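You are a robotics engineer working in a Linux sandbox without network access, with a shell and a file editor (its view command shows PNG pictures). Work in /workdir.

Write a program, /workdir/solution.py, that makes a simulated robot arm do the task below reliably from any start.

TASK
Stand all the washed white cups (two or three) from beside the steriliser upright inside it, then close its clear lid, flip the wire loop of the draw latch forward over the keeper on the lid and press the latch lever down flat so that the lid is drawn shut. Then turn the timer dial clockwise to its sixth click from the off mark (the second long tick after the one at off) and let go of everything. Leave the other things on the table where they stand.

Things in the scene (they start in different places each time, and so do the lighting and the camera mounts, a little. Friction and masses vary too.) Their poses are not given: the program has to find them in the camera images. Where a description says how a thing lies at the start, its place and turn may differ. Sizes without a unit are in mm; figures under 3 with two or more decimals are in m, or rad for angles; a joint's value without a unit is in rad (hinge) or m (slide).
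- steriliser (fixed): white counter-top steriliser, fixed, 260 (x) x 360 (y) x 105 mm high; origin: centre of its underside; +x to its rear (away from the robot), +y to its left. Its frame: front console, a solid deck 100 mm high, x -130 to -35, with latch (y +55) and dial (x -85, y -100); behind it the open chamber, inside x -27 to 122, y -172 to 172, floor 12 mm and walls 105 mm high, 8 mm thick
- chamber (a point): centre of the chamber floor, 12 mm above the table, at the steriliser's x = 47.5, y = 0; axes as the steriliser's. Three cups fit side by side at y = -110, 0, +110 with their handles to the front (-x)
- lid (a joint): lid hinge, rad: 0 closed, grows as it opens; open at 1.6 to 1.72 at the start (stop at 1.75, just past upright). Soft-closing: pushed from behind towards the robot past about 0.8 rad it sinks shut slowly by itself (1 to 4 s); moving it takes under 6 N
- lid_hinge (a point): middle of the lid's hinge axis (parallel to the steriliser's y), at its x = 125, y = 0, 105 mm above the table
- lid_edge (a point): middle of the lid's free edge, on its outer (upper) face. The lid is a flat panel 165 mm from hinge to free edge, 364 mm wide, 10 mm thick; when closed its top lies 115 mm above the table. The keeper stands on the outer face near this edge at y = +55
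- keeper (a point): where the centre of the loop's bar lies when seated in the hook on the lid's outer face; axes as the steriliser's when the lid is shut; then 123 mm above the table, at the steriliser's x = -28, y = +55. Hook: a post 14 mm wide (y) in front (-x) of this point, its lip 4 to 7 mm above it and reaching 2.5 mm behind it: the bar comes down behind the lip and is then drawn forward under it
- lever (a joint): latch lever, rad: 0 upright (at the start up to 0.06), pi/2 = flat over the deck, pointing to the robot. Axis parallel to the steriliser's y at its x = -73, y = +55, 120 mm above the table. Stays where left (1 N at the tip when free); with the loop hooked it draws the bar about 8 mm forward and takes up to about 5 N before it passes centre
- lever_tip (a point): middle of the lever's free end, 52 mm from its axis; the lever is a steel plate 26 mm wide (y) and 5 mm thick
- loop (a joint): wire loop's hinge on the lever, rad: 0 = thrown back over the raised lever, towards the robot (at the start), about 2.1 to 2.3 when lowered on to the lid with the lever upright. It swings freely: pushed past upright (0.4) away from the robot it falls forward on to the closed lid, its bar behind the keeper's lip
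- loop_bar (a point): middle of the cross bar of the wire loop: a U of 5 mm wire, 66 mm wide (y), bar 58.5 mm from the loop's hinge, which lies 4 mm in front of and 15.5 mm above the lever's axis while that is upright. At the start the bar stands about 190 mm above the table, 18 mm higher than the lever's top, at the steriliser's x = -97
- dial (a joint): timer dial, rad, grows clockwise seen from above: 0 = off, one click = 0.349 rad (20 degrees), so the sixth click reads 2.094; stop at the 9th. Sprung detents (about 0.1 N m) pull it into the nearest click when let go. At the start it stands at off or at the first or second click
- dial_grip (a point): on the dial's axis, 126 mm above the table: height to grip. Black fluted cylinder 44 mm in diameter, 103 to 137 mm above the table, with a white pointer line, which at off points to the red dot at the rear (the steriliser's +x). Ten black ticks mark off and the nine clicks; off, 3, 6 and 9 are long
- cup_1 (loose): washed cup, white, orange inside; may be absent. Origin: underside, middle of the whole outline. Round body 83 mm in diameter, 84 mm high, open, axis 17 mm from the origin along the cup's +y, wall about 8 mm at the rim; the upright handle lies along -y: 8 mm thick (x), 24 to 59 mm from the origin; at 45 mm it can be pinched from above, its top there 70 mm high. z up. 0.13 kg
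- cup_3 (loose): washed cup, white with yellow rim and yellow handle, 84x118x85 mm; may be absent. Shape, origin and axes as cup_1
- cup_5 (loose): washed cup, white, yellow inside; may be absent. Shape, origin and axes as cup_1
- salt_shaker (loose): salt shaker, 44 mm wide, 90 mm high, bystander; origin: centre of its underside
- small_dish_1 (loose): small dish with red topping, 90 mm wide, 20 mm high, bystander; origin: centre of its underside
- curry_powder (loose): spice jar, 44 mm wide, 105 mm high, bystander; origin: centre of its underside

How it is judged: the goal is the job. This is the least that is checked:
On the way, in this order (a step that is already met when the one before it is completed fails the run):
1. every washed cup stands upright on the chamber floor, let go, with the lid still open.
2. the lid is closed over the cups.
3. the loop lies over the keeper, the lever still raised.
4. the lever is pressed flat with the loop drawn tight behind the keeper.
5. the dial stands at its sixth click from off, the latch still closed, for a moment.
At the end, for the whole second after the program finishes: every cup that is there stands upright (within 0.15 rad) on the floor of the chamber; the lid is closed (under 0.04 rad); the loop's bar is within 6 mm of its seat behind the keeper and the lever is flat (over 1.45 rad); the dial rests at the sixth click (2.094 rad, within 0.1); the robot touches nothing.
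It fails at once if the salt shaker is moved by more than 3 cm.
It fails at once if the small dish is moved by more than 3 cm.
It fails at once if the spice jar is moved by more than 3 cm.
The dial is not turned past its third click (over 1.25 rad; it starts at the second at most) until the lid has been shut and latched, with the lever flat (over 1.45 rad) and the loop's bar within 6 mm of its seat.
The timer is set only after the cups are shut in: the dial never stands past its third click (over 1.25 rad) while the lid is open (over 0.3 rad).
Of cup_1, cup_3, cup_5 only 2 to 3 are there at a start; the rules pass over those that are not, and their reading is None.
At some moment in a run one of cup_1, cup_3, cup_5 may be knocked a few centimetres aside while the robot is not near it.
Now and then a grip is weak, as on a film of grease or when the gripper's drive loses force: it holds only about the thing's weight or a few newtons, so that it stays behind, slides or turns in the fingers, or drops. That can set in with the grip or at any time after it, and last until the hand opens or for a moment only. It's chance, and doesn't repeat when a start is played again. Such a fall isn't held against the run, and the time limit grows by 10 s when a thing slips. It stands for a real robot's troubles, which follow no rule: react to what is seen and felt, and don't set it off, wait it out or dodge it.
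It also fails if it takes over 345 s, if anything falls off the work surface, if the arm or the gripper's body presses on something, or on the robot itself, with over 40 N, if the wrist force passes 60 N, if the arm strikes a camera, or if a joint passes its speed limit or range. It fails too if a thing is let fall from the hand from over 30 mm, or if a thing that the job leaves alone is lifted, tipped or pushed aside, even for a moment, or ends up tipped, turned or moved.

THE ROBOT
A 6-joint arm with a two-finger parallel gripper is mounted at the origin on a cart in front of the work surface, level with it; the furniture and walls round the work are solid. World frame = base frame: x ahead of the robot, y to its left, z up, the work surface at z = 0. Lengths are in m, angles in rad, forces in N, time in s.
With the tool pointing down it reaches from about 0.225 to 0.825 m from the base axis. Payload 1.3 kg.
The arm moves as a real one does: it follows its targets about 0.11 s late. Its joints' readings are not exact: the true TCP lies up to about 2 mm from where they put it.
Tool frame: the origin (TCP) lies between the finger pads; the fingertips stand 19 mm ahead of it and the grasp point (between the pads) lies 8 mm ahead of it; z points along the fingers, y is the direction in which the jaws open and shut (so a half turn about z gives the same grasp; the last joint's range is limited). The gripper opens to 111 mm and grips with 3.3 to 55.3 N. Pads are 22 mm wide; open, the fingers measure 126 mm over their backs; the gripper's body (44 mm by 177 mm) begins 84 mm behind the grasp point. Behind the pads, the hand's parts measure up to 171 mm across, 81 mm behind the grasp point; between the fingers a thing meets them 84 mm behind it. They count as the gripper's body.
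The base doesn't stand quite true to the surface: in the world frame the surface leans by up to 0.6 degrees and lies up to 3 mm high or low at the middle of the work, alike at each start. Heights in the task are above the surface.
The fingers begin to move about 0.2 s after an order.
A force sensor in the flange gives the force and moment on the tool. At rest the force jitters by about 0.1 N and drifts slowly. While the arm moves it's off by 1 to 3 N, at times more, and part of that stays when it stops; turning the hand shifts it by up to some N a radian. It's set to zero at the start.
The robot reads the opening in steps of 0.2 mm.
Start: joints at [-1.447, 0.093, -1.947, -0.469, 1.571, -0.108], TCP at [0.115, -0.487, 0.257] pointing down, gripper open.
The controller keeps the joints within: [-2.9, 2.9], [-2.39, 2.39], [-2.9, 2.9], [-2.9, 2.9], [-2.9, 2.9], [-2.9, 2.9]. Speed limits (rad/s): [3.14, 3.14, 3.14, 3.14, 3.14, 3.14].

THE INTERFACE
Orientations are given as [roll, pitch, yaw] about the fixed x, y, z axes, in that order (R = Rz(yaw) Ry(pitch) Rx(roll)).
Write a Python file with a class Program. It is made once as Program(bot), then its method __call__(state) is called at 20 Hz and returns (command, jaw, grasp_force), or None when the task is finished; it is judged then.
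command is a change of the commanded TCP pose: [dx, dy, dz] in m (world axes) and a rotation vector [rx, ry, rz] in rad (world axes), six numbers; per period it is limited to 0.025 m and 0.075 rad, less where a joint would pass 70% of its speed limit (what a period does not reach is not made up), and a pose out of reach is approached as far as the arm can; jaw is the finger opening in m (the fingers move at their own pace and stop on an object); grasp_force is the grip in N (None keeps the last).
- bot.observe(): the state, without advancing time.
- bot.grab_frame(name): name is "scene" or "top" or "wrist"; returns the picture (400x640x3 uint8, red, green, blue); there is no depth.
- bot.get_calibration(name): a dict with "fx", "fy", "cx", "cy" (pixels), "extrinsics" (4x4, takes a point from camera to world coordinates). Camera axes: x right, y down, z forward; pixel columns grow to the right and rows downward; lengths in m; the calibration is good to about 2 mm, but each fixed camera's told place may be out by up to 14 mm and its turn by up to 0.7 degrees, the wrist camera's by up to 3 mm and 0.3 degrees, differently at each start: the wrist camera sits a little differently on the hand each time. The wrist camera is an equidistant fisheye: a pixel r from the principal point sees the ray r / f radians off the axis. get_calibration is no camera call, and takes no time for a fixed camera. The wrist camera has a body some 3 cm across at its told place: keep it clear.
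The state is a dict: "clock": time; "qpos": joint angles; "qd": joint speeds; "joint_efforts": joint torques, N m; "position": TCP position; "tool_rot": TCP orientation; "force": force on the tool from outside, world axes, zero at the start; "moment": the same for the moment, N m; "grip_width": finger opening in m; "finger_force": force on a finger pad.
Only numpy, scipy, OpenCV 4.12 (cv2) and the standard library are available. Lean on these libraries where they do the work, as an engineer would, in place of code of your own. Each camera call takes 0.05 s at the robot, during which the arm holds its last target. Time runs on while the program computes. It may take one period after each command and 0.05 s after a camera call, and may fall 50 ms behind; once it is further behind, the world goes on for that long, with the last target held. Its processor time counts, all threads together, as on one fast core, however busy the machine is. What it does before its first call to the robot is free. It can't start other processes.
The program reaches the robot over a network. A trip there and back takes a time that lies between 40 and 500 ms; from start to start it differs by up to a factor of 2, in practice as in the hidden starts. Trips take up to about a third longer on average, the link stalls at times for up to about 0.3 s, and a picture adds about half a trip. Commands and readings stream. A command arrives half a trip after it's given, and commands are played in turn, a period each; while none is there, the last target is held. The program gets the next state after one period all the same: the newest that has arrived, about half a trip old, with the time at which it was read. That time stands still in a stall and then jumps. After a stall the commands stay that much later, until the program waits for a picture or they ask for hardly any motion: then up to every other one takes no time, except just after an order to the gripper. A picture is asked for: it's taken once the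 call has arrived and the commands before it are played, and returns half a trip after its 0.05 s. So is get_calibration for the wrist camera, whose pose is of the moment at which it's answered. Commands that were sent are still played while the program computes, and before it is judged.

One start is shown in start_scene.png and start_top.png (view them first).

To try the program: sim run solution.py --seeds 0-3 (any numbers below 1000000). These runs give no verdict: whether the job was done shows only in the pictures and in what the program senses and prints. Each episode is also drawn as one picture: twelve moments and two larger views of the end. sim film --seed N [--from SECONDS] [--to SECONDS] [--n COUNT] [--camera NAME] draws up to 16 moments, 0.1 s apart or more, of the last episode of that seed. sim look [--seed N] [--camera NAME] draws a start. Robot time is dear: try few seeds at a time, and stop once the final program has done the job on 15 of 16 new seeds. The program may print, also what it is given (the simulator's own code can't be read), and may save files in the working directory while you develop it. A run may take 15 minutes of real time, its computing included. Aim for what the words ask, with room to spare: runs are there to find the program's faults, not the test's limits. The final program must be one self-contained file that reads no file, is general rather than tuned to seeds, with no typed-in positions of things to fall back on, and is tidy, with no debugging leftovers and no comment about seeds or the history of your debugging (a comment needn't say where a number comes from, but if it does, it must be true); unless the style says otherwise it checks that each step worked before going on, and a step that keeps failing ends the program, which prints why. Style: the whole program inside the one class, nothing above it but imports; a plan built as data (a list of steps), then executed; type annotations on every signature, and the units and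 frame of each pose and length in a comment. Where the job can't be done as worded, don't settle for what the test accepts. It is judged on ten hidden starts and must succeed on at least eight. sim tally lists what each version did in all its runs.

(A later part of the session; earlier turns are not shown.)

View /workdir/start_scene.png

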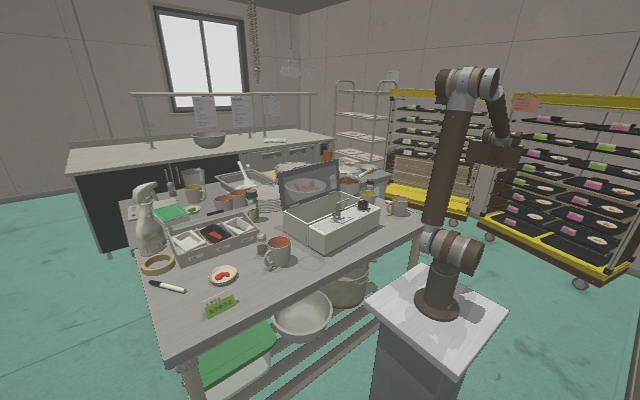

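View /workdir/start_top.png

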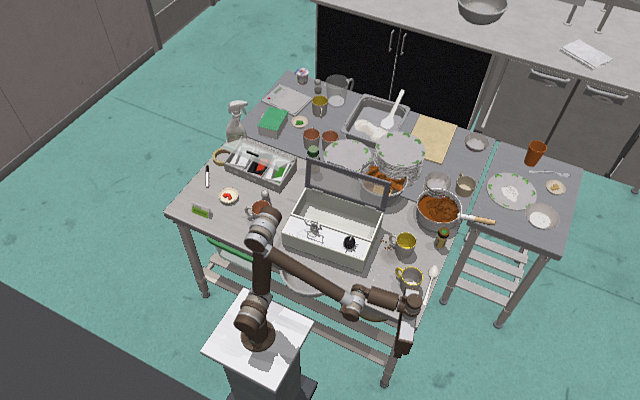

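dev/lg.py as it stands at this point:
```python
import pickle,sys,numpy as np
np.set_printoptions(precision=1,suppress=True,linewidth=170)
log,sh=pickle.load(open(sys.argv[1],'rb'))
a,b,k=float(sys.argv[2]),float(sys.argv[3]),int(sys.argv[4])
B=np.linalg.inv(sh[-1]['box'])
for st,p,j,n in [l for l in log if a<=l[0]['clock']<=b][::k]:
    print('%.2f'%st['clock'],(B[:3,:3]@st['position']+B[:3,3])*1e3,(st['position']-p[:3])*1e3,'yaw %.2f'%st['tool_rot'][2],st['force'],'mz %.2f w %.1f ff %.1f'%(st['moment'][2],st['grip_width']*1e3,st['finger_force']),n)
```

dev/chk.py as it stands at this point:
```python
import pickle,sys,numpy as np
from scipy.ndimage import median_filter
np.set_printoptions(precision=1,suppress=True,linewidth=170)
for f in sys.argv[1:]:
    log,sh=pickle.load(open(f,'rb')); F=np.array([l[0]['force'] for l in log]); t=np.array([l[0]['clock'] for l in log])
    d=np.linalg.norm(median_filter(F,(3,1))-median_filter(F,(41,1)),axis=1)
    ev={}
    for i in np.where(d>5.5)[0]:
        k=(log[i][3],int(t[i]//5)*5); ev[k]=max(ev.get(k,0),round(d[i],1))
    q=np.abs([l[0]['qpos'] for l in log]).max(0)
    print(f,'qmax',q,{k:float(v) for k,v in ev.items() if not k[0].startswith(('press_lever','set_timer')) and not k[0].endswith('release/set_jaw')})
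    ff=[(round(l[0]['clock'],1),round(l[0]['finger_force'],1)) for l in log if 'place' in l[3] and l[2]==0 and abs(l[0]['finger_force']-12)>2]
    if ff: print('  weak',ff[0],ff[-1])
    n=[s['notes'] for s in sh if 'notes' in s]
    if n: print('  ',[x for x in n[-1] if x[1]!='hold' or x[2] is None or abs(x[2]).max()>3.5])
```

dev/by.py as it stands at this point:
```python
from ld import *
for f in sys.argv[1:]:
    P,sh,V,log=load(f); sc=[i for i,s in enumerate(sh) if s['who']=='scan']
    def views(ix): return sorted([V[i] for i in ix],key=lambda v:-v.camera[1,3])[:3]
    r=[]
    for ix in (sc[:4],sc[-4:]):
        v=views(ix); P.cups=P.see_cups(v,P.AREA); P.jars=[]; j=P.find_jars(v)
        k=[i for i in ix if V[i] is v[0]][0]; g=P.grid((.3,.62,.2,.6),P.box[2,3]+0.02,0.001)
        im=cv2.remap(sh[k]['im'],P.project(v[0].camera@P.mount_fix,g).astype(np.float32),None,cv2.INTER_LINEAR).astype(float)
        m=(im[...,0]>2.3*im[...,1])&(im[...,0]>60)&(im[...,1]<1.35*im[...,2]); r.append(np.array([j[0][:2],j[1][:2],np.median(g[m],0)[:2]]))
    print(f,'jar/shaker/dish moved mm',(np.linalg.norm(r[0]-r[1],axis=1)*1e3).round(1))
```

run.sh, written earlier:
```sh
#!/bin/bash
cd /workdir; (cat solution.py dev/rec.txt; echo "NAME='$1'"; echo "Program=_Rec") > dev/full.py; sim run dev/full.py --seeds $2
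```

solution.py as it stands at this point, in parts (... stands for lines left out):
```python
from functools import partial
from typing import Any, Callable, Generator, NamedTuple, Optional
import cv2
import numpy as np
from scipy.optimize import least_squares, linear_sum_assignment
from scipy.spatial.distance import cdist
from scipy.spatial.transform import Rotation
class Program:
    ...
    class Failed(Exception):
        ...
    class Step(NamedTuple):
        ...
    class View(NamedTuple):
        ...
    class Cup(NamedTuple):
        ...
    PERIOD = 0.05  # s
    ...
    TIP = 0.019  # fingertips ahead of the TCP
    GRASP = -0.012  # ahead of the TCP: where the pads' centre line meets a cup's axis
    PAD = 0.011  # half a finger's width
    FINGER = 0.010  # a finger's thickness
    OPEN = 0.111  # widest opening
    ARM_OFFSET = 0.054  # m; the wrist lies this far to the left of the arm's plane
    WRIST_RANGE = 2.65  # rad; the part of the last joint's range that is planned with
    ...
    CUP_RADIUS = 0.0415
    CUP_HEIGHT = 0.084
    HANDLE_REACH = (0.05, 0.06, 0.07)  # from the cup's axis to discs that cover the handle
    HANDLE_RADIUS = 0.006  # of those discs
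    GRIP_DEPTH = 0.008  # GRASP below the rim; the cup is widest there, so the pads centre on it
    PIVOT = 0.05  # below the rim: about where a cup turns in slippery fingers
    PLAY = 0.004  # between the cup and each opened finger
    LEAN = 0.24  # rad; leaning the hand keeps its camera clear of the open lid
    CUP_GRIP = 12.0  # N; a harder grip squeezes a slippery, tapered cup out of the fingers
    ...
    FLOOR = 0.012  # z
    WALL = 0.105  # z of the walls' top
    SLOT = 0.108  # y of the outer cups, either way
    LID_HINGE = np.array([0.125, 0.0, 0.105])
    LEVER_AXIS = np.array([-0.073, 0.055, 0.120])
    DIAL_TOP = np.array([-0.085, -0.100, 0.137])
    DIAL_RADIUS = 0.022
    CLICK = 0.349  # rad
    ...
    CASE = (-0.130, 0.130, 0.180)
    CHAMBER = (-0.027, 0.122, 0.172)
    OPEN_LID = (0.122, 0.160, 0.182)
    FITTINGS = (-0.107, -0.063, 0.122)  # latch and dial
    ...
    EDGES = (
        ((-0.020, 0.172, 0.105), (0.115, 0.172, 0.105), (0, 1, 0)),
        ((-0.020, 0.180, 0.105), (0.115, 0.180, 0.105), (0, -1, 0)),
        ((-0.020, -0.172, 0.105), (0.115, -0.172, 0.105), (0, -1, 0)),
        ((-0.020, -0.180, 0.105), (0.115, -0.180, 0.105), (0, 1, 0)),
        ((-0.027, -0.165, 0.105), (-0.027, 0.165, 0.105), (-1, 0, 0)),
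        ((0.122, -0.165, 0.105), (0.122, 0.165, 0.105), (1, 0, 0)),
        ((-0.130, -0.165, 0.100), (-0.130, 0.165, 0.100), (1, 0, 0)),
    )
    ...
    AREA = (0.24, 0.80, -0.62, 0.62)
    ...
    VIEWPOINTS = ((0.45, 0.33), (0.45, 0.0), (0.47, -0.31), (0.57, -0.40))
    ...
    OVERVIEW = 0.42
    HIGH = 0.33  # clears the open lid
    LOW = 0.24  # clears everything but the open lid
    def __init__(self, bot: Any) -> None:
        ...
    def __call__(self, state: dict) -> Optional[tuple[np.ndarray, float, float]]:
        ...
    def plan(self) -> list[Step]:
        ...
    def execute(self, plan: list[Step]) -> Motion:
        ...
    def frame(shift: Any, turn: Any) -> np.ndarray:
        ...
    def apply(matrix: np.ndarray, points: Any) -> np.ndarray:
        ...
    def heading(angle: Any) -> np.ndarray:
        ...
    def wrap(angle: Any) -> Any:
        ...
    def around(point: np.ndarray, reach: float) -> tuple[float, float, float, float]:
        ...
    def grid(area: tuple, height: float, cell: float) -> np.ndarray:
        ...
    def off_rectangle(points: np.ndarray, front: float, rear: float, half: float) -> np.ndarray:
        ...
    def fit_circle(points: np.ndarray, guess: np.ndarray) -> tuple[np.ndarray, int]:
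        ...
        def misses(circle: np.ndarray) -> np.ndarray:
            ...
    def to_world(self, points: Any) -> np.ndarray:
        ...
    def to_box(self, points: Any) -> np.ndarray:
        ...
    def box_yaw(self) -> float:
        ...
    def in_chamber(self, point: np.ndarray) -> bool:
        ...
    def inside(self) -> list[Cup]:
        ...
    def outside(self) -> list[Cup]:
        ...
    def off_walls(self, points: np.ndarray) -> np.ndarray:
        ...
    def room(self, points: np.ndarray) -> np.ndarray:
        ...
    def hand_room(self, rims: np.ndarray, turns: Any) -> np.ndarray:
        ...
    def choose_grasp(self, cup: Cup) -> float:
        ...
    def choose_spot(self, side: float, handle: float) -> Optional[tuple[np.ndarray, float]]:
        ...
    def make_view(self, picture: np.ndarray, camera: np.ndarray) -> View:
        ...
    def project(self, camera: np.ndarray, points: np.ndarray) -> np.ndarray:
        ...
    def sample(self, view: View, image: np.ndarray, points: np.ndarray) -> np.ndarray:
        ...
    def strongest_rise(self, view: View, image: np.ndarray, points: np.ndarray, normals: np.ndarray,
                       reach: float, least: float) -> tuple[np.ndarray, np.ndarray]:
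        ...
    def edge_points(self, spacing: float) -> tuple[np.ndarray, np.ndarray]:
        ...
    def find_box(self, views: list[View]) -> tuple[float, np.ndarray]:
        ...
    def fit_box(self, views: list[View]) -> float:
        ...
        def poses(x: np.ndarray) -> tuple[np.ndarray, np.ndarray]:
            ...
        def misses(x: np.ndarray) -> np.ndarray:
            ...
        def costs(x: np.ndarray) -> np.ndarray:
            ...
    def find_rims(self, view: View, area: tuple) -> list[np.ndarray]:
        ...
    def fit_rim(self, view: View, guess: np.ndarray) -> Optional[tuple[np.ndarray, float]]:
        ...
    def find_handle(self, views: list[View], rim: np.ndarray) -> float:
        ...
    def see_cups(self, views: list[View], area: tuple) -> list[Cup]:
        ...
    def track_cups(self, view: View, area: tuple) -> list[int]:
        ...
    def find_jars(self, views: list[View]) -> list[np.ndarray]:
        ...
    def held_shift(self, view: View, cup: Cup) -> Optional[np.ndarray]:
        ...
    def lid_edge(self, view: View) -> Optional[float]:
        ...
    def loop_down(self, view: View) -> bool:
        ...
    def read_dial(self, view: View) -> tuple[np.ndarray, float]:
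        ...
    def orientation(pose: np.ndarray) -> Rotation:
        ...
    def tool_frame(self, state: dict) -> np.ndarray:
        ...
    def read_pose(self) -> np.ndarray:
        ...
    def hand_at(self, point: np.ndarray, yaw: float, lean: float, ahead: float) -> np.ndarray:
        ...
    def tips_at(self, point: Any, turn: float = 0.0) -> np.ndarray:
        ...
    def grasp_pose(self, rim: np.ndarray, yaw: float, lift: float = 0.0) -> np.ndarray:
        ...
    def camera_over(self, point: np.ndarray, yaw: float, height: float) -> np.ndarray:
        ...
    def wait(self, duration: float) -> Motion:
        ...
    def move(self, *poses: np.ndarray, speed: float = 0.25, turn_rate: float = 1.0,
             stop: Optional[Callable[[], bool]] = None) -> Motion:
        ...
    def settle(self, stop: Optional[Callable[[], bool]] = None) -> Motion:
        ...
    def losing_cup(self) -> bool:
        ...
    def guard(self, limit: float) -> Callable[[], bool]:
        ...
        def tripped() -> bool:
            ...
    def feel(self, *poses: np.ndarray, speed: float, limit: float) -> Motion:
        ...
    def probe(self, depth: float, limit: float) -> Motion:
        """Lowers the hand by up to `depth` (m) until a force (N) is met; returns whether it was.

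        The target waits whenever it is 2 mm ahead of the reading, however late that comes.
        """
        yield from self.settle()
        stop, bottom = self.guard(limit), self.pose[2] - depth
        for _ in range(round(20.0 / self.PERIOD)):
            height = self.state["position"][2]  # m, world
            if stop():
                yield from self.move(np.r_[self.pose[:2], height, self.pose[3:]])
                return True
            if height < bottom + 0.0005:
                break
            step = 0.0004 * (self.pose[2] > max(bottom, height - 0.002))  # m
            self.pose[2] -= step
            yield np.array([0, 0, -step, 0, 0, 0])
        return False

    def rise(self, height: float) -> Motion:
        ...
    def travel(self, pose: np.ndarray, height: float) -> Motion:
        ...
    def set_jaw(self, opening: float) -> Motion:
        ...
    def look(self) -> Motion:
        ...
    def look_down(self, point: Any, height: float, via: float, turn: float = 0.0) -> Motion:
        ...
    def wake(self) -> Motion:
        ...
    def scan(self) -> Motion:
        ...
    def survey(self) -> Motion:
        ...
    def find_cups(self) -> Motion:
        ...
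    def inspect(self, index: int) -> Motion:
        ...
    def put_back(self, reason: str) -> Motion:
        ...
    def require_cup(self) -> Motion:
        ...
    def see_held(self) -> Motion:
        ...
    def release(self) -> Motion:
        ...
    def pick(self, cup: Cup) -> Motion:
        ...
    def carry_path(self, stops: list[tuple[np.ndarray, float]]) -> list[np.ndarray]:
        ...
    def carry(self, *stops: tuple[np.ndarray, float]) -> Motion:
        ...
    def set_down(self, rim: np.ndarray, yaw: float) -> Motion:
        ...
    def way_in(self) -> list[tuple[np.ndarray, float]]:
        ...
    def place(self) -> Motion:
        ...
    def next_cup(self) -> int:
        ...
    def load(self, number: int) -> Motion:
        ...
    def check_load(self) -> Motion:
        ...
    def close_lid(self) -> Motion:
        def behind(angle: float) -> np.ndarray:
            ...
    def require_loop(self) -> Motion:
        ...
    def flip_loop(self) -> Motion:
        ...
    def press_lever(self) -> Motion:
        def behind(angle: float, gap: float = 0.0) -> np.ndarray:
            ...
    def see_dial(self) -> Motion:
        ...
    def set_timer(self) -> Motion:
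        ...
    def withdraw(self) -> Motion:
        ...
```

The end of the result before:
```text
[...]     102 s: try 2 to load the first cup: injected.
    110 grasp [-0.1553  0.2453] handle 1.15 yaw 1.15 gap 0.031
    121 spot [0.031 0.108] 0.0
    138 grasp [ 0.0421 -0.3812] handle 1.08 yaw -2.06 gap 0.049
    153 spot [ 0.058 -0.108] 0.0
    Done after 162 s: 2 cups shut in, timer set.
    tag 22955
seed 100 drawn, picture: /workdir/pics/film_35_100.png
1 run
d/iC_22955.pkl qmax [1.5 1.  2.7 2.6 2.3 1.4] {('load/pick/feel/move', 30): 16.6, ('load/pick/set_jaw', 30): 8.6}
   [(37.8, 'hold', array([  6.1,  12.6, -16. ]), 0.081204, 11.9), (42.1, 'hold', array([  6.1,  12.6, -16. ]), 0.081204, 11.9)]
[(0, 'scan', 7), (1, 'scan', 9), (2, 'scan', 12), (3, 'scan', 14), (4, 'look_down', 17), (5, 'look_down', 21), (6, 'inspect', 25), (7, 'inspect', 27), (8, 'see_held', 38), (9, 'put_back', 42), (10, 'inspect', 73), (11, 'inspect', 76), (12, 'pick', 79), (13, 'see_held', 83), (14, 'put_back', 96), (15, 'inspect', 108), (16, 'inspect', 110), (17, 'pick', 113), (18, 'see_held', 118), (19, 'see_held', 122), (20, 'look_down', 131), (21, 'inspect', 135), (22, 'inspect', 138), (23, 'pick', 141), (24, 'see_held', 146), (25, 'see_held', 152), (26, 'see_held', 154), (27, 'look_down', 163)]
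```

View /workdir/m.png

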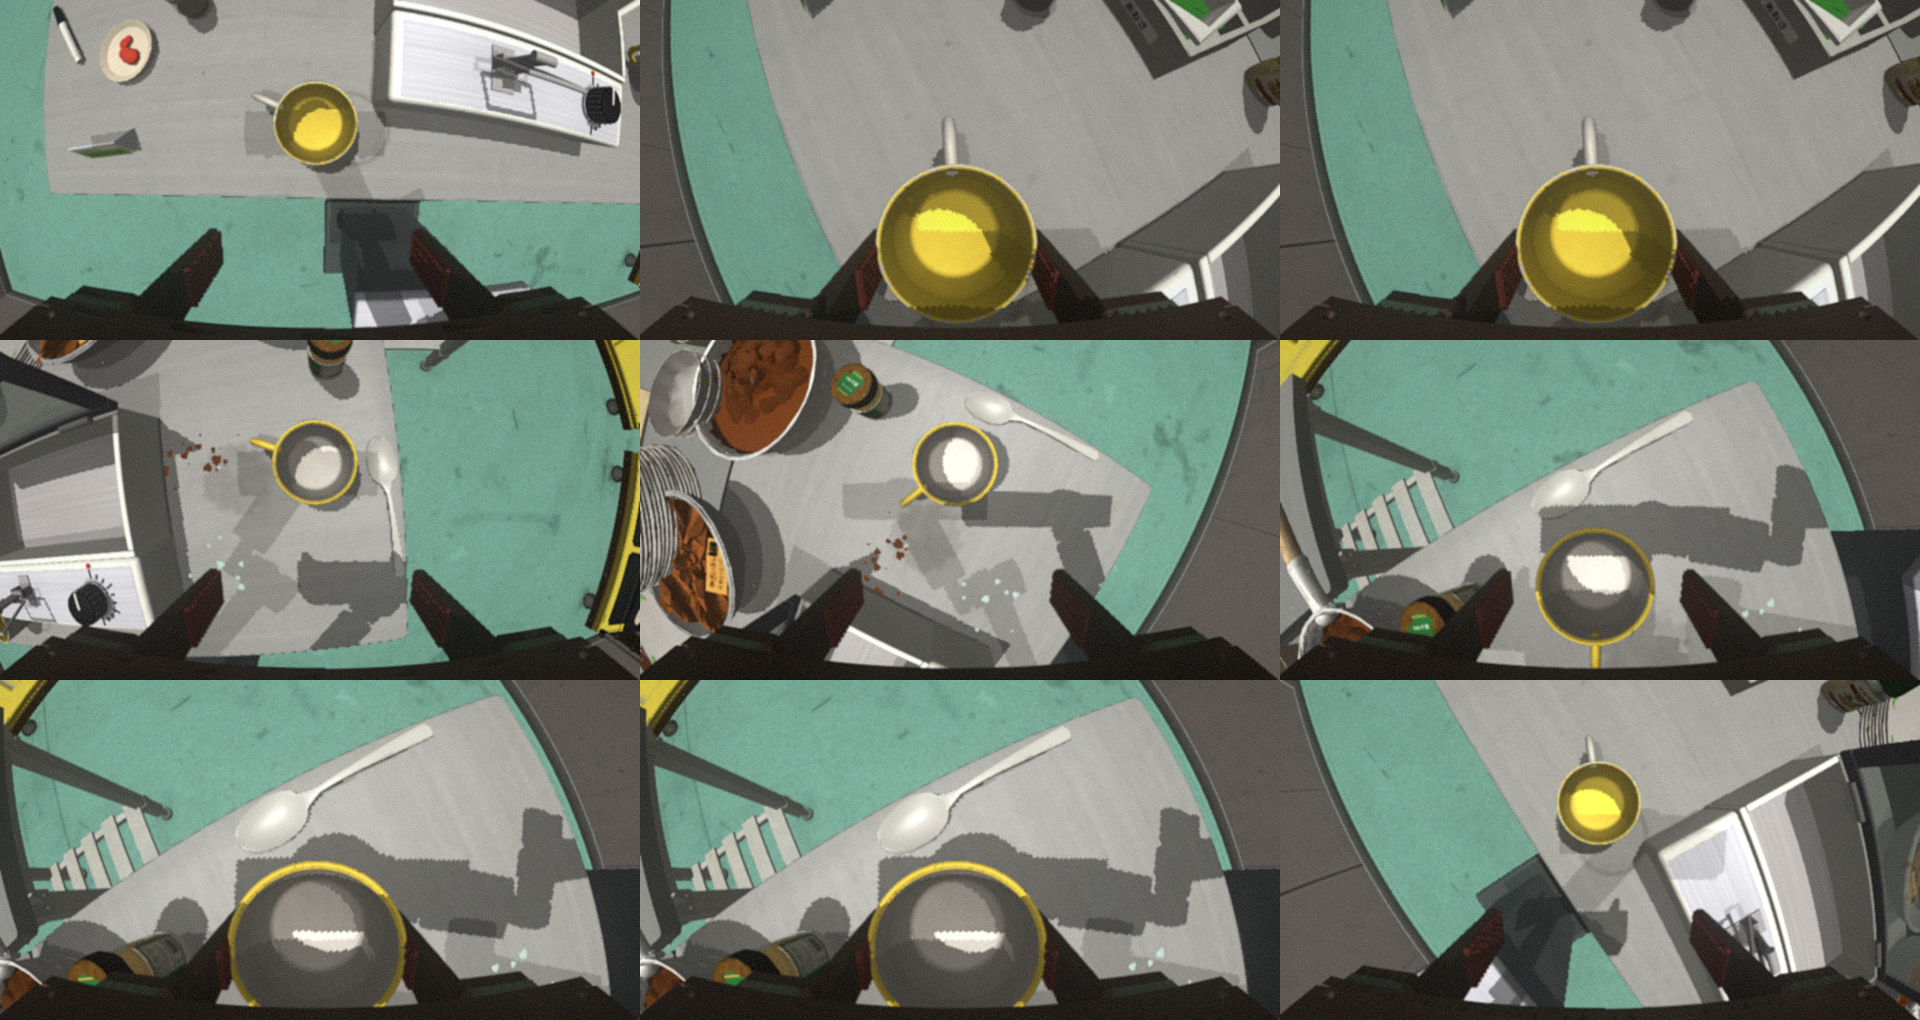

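```bash
cd /workdir; python3 dev/lg.py d/iC_22955.pkl 34 69 16 | cut -c1-150
```

```text
34.02 [-158.   237.2   82.2] [2.2 0.8 5.2] yaw 1.12 [-2.6  3.4 11.9] mz 0.28 w 81.4 ff 11.8 load/pick/move
34.83 [-157.9  237.7   83.2] [2.3 1.2 6.2] yaw 1.10 [-3.5  2.4 21.1] mz 0.24 w 81.2 ff 11.9 load/pick/move
35.62 [-157.2  238.3   83.2] [3.1 1.8 6.2] yaw 1.10 [-2.9  3.  21.5] mz 0.11 w 81.2 ff 11.9 load/pick/see_held/look/settle
36.42 [-157.2  238.3   83.2] [3.1 1.8 6.1] yaw 1.10 [-3.2  2.8 21.5] mz 0.13 w 81.2 ff 11.9 load/pick/see_held/look/settle
37.23 [-157.2  238.3   83.2] [3.1 1.8 6.2] yaw 1.10 [-3.   3.1 21.6] mz 0.12 w 81.2 ff 11.9 load/pick/see_held/look/settle
38.40 [-157.2  238.3   83.2] [3.1 1.8 6.2] yaw 1.10 [-3.2  3.1 21.6] mz 0.13 w 81.2 ff 11.9 load/pick/see_held/put_back/wait
39.19 [-157.2  238.3   83.2] [3.1 1.8 6.2] yaw 1.10 [-2.8  3.1 21.7] mz 0.14 w 81.2 ff 11.9 load/pick/see_held/put_back/look/settle
40.01 [-157.2  238.3   83.2] [3.  1.8 6.1] yaw 1.10 [-3.1  3.2 21.6] mz 0.13 w 81.2 ff 11.9 load/pick/see_held/put_back/look/settle
40.79 [-157.2  238.3   83.2] [3.1 1.8 6.2] yaw 1.10 [-3.   3.1 21.6] mz 0.13 w 81.2 ff 11.9 load/pick/see_held/put_back/look/settle
41.60 [-157.2  238.3   83.2] [3.1 1.8 6.2] yaw 1.10 [-3.3  3.  21.6] mz 0.11 w 81.2 ff 11.9 load/pick/see_held/put_back/look/settle
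42.70 [-157.2  238.3   83.2] [3.1 1.8 6.2] yaw 1.10 [-3.2  2.9 21.5] mz 0.15 w 81.2 ff 11.9 load/pick/see_held/put_back/move
43.51 [-157.5  237.6   81.2] [2.7 1.1 4.1] yaw 1.10 [1.8 5.9 8.4] mz -0.04 w 81.2 ff 11.9 load/pick/see_held/put_back/probe/settle
44.31 [-157.6  237.6   81.2] [2.6 1.1 4.1] yaw 1.10 [1.6 5.6 8.1] mz -0.07 w 81.2 ff 11.9 load/pick/see_held/put_back/probe/settle
45.08 [-157.6  237.6   81.2] [2.6 1.1 4.1] yaw 1.10 [1.9 5.5 8.1] mz -0.08 w 81.2 ff 11.9 load/pick/see_held/put_back/probe/settle
45.88 [-157.6  237.6   81.2] [2.6 1.1 4.1] yaw 1.10 [1.7 5.7 8.1] mz -0.08 w 81.2 ff 11.9 load/pick/see_held/put_back/probe/settle
46.71 [-157.6  237.6   81.1] [2.6 1.1 4.1] yaw 1.10 [1.8 5.6 8.2] mz -0.07 w 81.2 ff 11.9 load/pick/see_held/put_back/probe
47.50 [-157.6  237.6   81.2] [2.7 1.1 4.1] yaw 1.10 [1.7 5.8 8.1] mz -0.07 w 81.2 ff 11.9 load/pick/see_held/put_back/probe
48.31 [-157.6  237.6   81.2] [2.6 1.2 4.1] yaw 1.10 [1.9 5.5 8.2] mz -0.07 w 81.2 ff 11.9 load/pick/see_held/put_back/probe
49.10 [-157.6  237.6   81.2] [2.6 1.1 4.1] yaw 1.10 [1.7 5.7 8.2] mz -0.07 w 81.2 ff 11.9 load/pick/see_held/put_back/probe
49.88 [-157.6  237.6   81.2] [2.6 1.2 4.1] yaw 1.10 [1.7 5.5 8.3] mz -0.07 w 81.2 ff 11.9 load/pick/see_held/put_back/probe
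50.70 [-157.6  237.6   81.2] [2.6 1.1 4.1] yaw 1.10 [1.9 5.5 8.2] mz -0.08 w 81.2 ff 11.9 load/pick/see_held/put_back/probe
51.50 [-157.6  237.6   81.2] [2.6 1.1 4.1] yaw 1.10 [1.5 5.6 8.2] mz -0.06 w 81.2 ff 11.9 load/pick/see_held/put_back/probe
52.28 [-157.6  237.6   81.1] [2.6 1.1 4.1] yaw 1.10 [1.7 5.5 8.2] mz -0.08 w 81.2 ff 11.9 load/pick/see_held/put_back/probe
53.09 [-157.6  237.6   81.2] [2.6 1.1 4.1] yaw 1.10 [1.6 5.5 8.1] mz -0.06 w 81.2 ff 11.9 load/pick/see_held/put_back/probe
53.91 [-157.6  237.6   81.1] [2.6 1.1 4.1] yaw 1.10 [1.5 5.4 8.2] mz -0.08 w 81.2 ff 11.9 load/pick/see_held/put_back/probe
54.67 [-157.6  237.6   81.2] [2.6 1.2 4.1] yaw 1.10 [1.6 5.4 8.2] mz -0.08 w 81.2 ff 11.9 load/pick/see_held/put_back/probe
55.51 [-157.6  237.6   81.2] [2.6 1.1 4.1] yaw 1.10 [1.6 5.4 8. ] mz -0.06 w 81.2 ff 11.9 load/pick/see_held/put_back/probe
56.31 [-157.6  237.6   81.2] [2.6 1.1 4.1] yaw 1.10 [1.5 5.5 8.1] mz -0.07 w 81.2 ff 11.9 load/pick/see_held/put_back/probe
57.09 [-157.6  237.6   81.1] [2.6 1.1 4.1] yaw 1.10 [1.5 5.5 8.2] mz -0.05 w 81.2 ff 11.9 load/pick/see_held/put_back/probe
57.89 [-157.6  237.6   81.2] [2.6 1.1 4.1] yaw 1.10 [1.6 5.4 8. ] mz -0.08 w 81.2 ff 11.9 load/pick/see_held/put_back/probe
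58.70 [-157.6  237.6   81.1] [2.6 1.1 4.1] yaw 1.10 [1.5 5.6 8. ] mz -0.06 w 81.2 ff 11.9 load/pick/see_held/put_back/probe
59.50 [-157.6  237.6   81.2] [2.7 1.1 4.1] yaw 1.10 [1.6 5.4 8.1] mz -0.08 w 81.2 ff 11.9 load/pick/see_held/put_back/probe
60.29 [-157.6  237.6   81.2] [2.6 1.2 4.1] yaw 1.10 [1.6 5.5 8.1] mz -0.08 w 81.2 ff 11.9 load/pick/see_held/put_back/probe
61.11 [-157.6  237.6   81.2] [2.6 1.1 4.1] yaw 1.10 [1.7 5.5 8.1] mz -0.07 w 81.2 ff 11.9 load/pick/see_held/put_back/probe
61.90 [-157.6  237.6   81.2] [2.6 1.1 4.1] yaw 1.10 [1.6 5.6 8.1] mz -0.08 w 81.2 ff 11.9 load/pick/see_held/put_back/probe
62.67 [-157.6  237.6   81.2] [2.6 1.1 4.1] yaw 1.10 [1.7 5.4 8.2] mz -0.08 w 81.2 ff 11.9 load/pick/see_held/put_back/probe
63.51 [-157.6  237.6   81.2] [2.6 1.1 4.1] yaw 1.10 [1.7 5.4 8.1] mz -0.06 w 81.2 ff 11.9 load/pick/see_held/put_back/probe
64.30 [-157.6  237.6   81.2] [2.6 1.1 4.1] yaw 1.10 [1.8 5.4 8.3] mz -0.07 w 81.2 ff 11.9 load/pick/see_held/put_back/probe
65.09 [-157.6  237.6   81.1] [2.6 1.1 4.1] yaw 1.10 [1.6 5.6 8.1] mz -0.07 w 81.2 ff 11.9 load/pick/see_held/put_back/probe
65.90 [-157.6  237.6   81.2] [2.6 1.1 4.1] yaw 1.10 [1.6 5.8 8.1] mz -0.07 w 81.2 ff 11.9 load/pick/see_held/put_back/probe
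66.70 [-157.9  236.6   79.9] [2.3 0.1 2.9] yaw 1.10 [1.4 7.5 3.4] mz 0.06 w 82.2 ff 0.1 load/pick/see_held/put_back/release/set_jaw
67.51 [-163.2  234.8   94.6] [ -3.2  -1.5 -33.1] yaw 1.11 [0.4 4.9 1.4] mz 0.00 w 90.9 ff 0.1 load/pick/see_held/put_back/release/move
68.30 [-161.6  236.1  153.9] [ -2.   -0.3 -77.1] yaw 1.11 [ 0.6  4.7 -0. ] mz 0.03 w 90.9 ff 0.0 load/inspect/rise/move
```

```bash
cd /workdir; python3 - <<'E'
s=open('solution.py').read()
a='''        for _ in range(round(20.0 / self.PERIOD)):
            height = self.state["position"][2]  # m, world
            if stop():
'''
assert a in s
s=s.replace(a,'''        resting = self.state["position"][2] > self.pose[2] + 0.002  # m; already held up by something
        for _ in range(round(20.0 / self.PERIOD)):
            height = self.state["position"][2]  # m, world
            if resting or stop():
''')
open('solution.py','w').write(s)
E
md5sum solution.py; dev/run.sh g 200-205 | grep -vE " spot |drawn"; python3 dev/chk.py d/g_*.pkl; python3 dev/by.py d/g_*.pkl
```

```text
7eaf2b61c179c903d250ccb879f85b5a  solution.py
seed 200: ran (128.22 s, 1.72 s of it while the program computed)
  peaks (forces smoothed over 0.04 s; joint_speed as a share of its limit): {'wrist_N': 19.68, 'joint_speed': 0.36}
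  printed:
    28 grasp [-0.1079  0.3466] handle 1.57 yaw 1.57 gap 0.126
    55 grasp [-0.0303 -0.326 ] handle 1.33 yaw -1.82 gap 0.121
    final [array([0.0313, 0.1105]), array([ 0.0581, -0.1067])] box [ 0.5278 -0.0795 -0.0056] -0.06 jars [array([ 0.684, -0.46 ]), array([0.564, 0.42 ]), array([ 0.692, -0.476])]
    Done after 127 s: 2 cups shut in, timer set.
    tag 06992
seed 201: ran (188.45 s, 3.53 s of it while the program computed)
  peaks (forces smoothed over 0.04 s; joint_speed as a share of its limit): {'wrist_N': 15.55, 'joint_speed': 0.37}
  printed:
    28 grasp [-0.0688  0.2498] handle 1.26 yaw 1.26 gap 0.037
    60 grasp [ 0.0504 -0.3128] handle 1.36 yaw -2.08 gap 0.021
    75 s: try 1 to load the second cup: the grip on the cup is weak.
    83 grasp [-0.0601 -0.3283] handle 1.71 yaw -1.43 gap 0.016
    113 grasp [ 0.0501 -0.3128] handle 1.19 yaw -1.95 gap 0.053
    final [array([0.0305, 0.1078]), array([ 0.0574, -0.0023]), array([ 0.059 , -0.1081])] box [ 0.5616 -0.0571 -0.0058] 0.03 jars [array([ 0.662, -0.48 ]), array([0.554, 0.408]), array([0.658, 0.27 ])]
    Done after 187 s: 3 cups shut in, timer set.
    tag 53388
seed 202: ran (128.99 s, 1.59 s of it while the program computed)
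  peaks (forces smoothed over 0.04 s; joint_speed as a share of its limit): {'wrist_N': 18.93, 'joint_speed': 0.37}
  printed:
    27 grasp [-0.1574  0.2539] handle 1.12 yaw 1.12 gap 0.037
    54 grasp [ 0.0927 -0.2767] handle 2.27 yaw -0.57 gap 0.021
    final [array([0.0226, 0.131 ]), array([ 0.0577, -0.1087])] box [ 0.5444 -0.028  -0.005 ] -0.01 jars [array([ 0.696, -0.464]), array([0.554, 0.394]), array([ 0.7  , -0.478])]
    Done after 128 s: 2 cups shut in, timer set.
    tag 17380
seed 203: ran (160.07 s, 2.64 s of it while the program computed)
  peaks (forces smoothed over 0.04 s; joint_speed as a share of its limit): {'wrist_N': 21.09, 'joint_speed': 0.38}
  printed:
    27 grasp [-0.1232  0.2803] handle 1.22 yaw 1.22 gap 0.071
    54 grasp [-0.118  -0.2863] handle 1.01 yaw -2.13 gap 0.074
    85 grasp [ 0.0507 -0.3601] handle 1.85 yaw -1.29 gap 0.067
    final [array([0.0591, 0.0006]), array([0.0305, 0.11  ]), array([ 0.0583, -0.1082])] box [ 0.518  -0.0287 -0.0057] -0.08 jars [array([ 0.67 , -0.444]), array([0.562, 0.406]), array([0.658, 0.272])]
    Done after 159 s: 3 cups shut in, timer set.
    tag 20926
seed 204: ran (133.18 s, 1.52 s of it while the program computed)
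  peaks (forces smoothed over 0.04 s; joint_speed as a share of its limit): {'wrist_N': 21.12, 'joint_speed': 0.37}
  printed:
    28 grasp [-0.0871  0.2616] handle 0.98 yaw 0.98 gap 0.041
    58 grasp [ 0.0179 -0.3204] handle 1.47 yaw -1.68 gap 0.079
    final [array([0.0307, 0.1097]), array([ 0.0581, -0.1082])] box [ 0.515  -0.0316 -0.005 ] -0.08 jars [array([ 0.654, -0.41 ]), array([0.552, 0.384]), array([0.658, 0.272])]
    Done after 132 s: 2 cups shut in, timer set.
    tag 83651
seed 205: ran (156.19 s, 2.92 s of it while the program computed)
  peaks (forces smoothed over 0.04 s; joint_speed as a share of its limit): {'wrist_N': 16.59, 'joint_speed': 0.37}
  printed:
    27 grasp [-0.127  0.272] handle 1.50 yaw 1.50 gap 0.078
    55 grasp [ 0.0415 -0.2773] handle 2.20 yaw -0.94 gap 0.043
    83 grasp [-0.0833 -0.3978] handle 1.40 yaw -1.75 gap 0.139
    final [array([ 0.0595, -0.0017]), array([0.0304, 0.1092]), array([ 0.0586, -0.1101])] box [ 0.5517 -0.0259 -0.0036] -0.09 jars [array([ 0.65 , -0.418]), array([0.556, 0.376]), array([0.656, 0.272])]
    Done after 155 s: 3 cups shut in, timer set.
    tag 81001
6 run
d/g_06992.pkl qmax [1.5 0.7 2.4 1.4 1.8 1.2] {('load/inspect/travel/move', 50): 5.8}
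   [(97.1, 'lid', 0.001999999999999996), (98.1, 'lid', 0.0010000000000000534), (99.1, 'lid', 0.0007500000000000405), (114.7, 'dial', 1.991709349496641), (124.8, 'dial', 5.972487147386666)]
d/g_17380.pkl qmax [1.5 0.8 2.5 1.6 1.7 1.2] {}
   [(96.0, 'lid', 0.0009999999999999519), (96.9, 'lid', 0.0), (97.8, 'lid', 0.0), (112.4, 'dial', 1.0578072513992849), (125.8, 'dial', 5.921587178654224)]
d/g_20926.pkl qmax [1.5 0.8 2.4 1.5 1.8 1.4] {}
   [(128.5, 'lid', 0.0017500000000000412), (129.4, 'lid', -0.0002500000000000067), (130.4, 'lid', -0.0002500000000000067), (145.5, 'dial', 1.0248729970465589), (156.7, 'dial', 5.9588224399353384)]
d/g_53388.pkl qmax [1.5 0.8 2.3 1.4 1.8 1.5] {}
   [(67.9, 'hold', array([ 0.5, -0.1, -6.1]), 0.0808, 12.0), (69.4, 'hold', array([ 0.5, -0.1, -6. ]), 0.0808, 12.0), (156.8, 'lid', 0.0012500000000000393), (157.8, 'lid', 0.000999999999999965), (173.4, 'dial', 1.0050310461509626), (184.9, 'dial', 5.971036220138046)]
d/g_81001.pkl qmax [1.5 0.7 2.3 1.4 1.8 1.2] {}
   [(125.1, 'lid', 0.003249999999999998), (126.0, 'lid', 0.0007500000000000083), (127.0, 'lid', 0.0009999999999999733), (142.6, 'dial', 1.9697418553741686), (152.7, 'dial', 5.957474490892849)]
d/g_83651.pkl qmax [1.5 0.7 2.4 1.5 1.7 1.2] {}
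   [(101.2, 'lid', 0.0005000000000000055), (102.2, 'lid', 0.0005000000000000055), (118.2, 'dial', 1.0091755293264189), (129.6, 'dial', 5.973993480985592)]
d/g_06992.pkl jar/shaker/dish moved mm [0.  2.  5.1]
d/g_17380.pkl jar/shaker/dish moved mm [0.  0.  3.2]
d/g_20926.pkl jar/shaker/dish moved mm [0. 0. 0.]
d/g_53388.pkl jar/shaker/dish moved mm [0.  0.  2.2]
d/g_81001.pkl jar/shaker/dish moved mm [0. 0. 1.]
d/g_83651.pkl jar/shaker/dish moved mm [0. 0. 3.]
```

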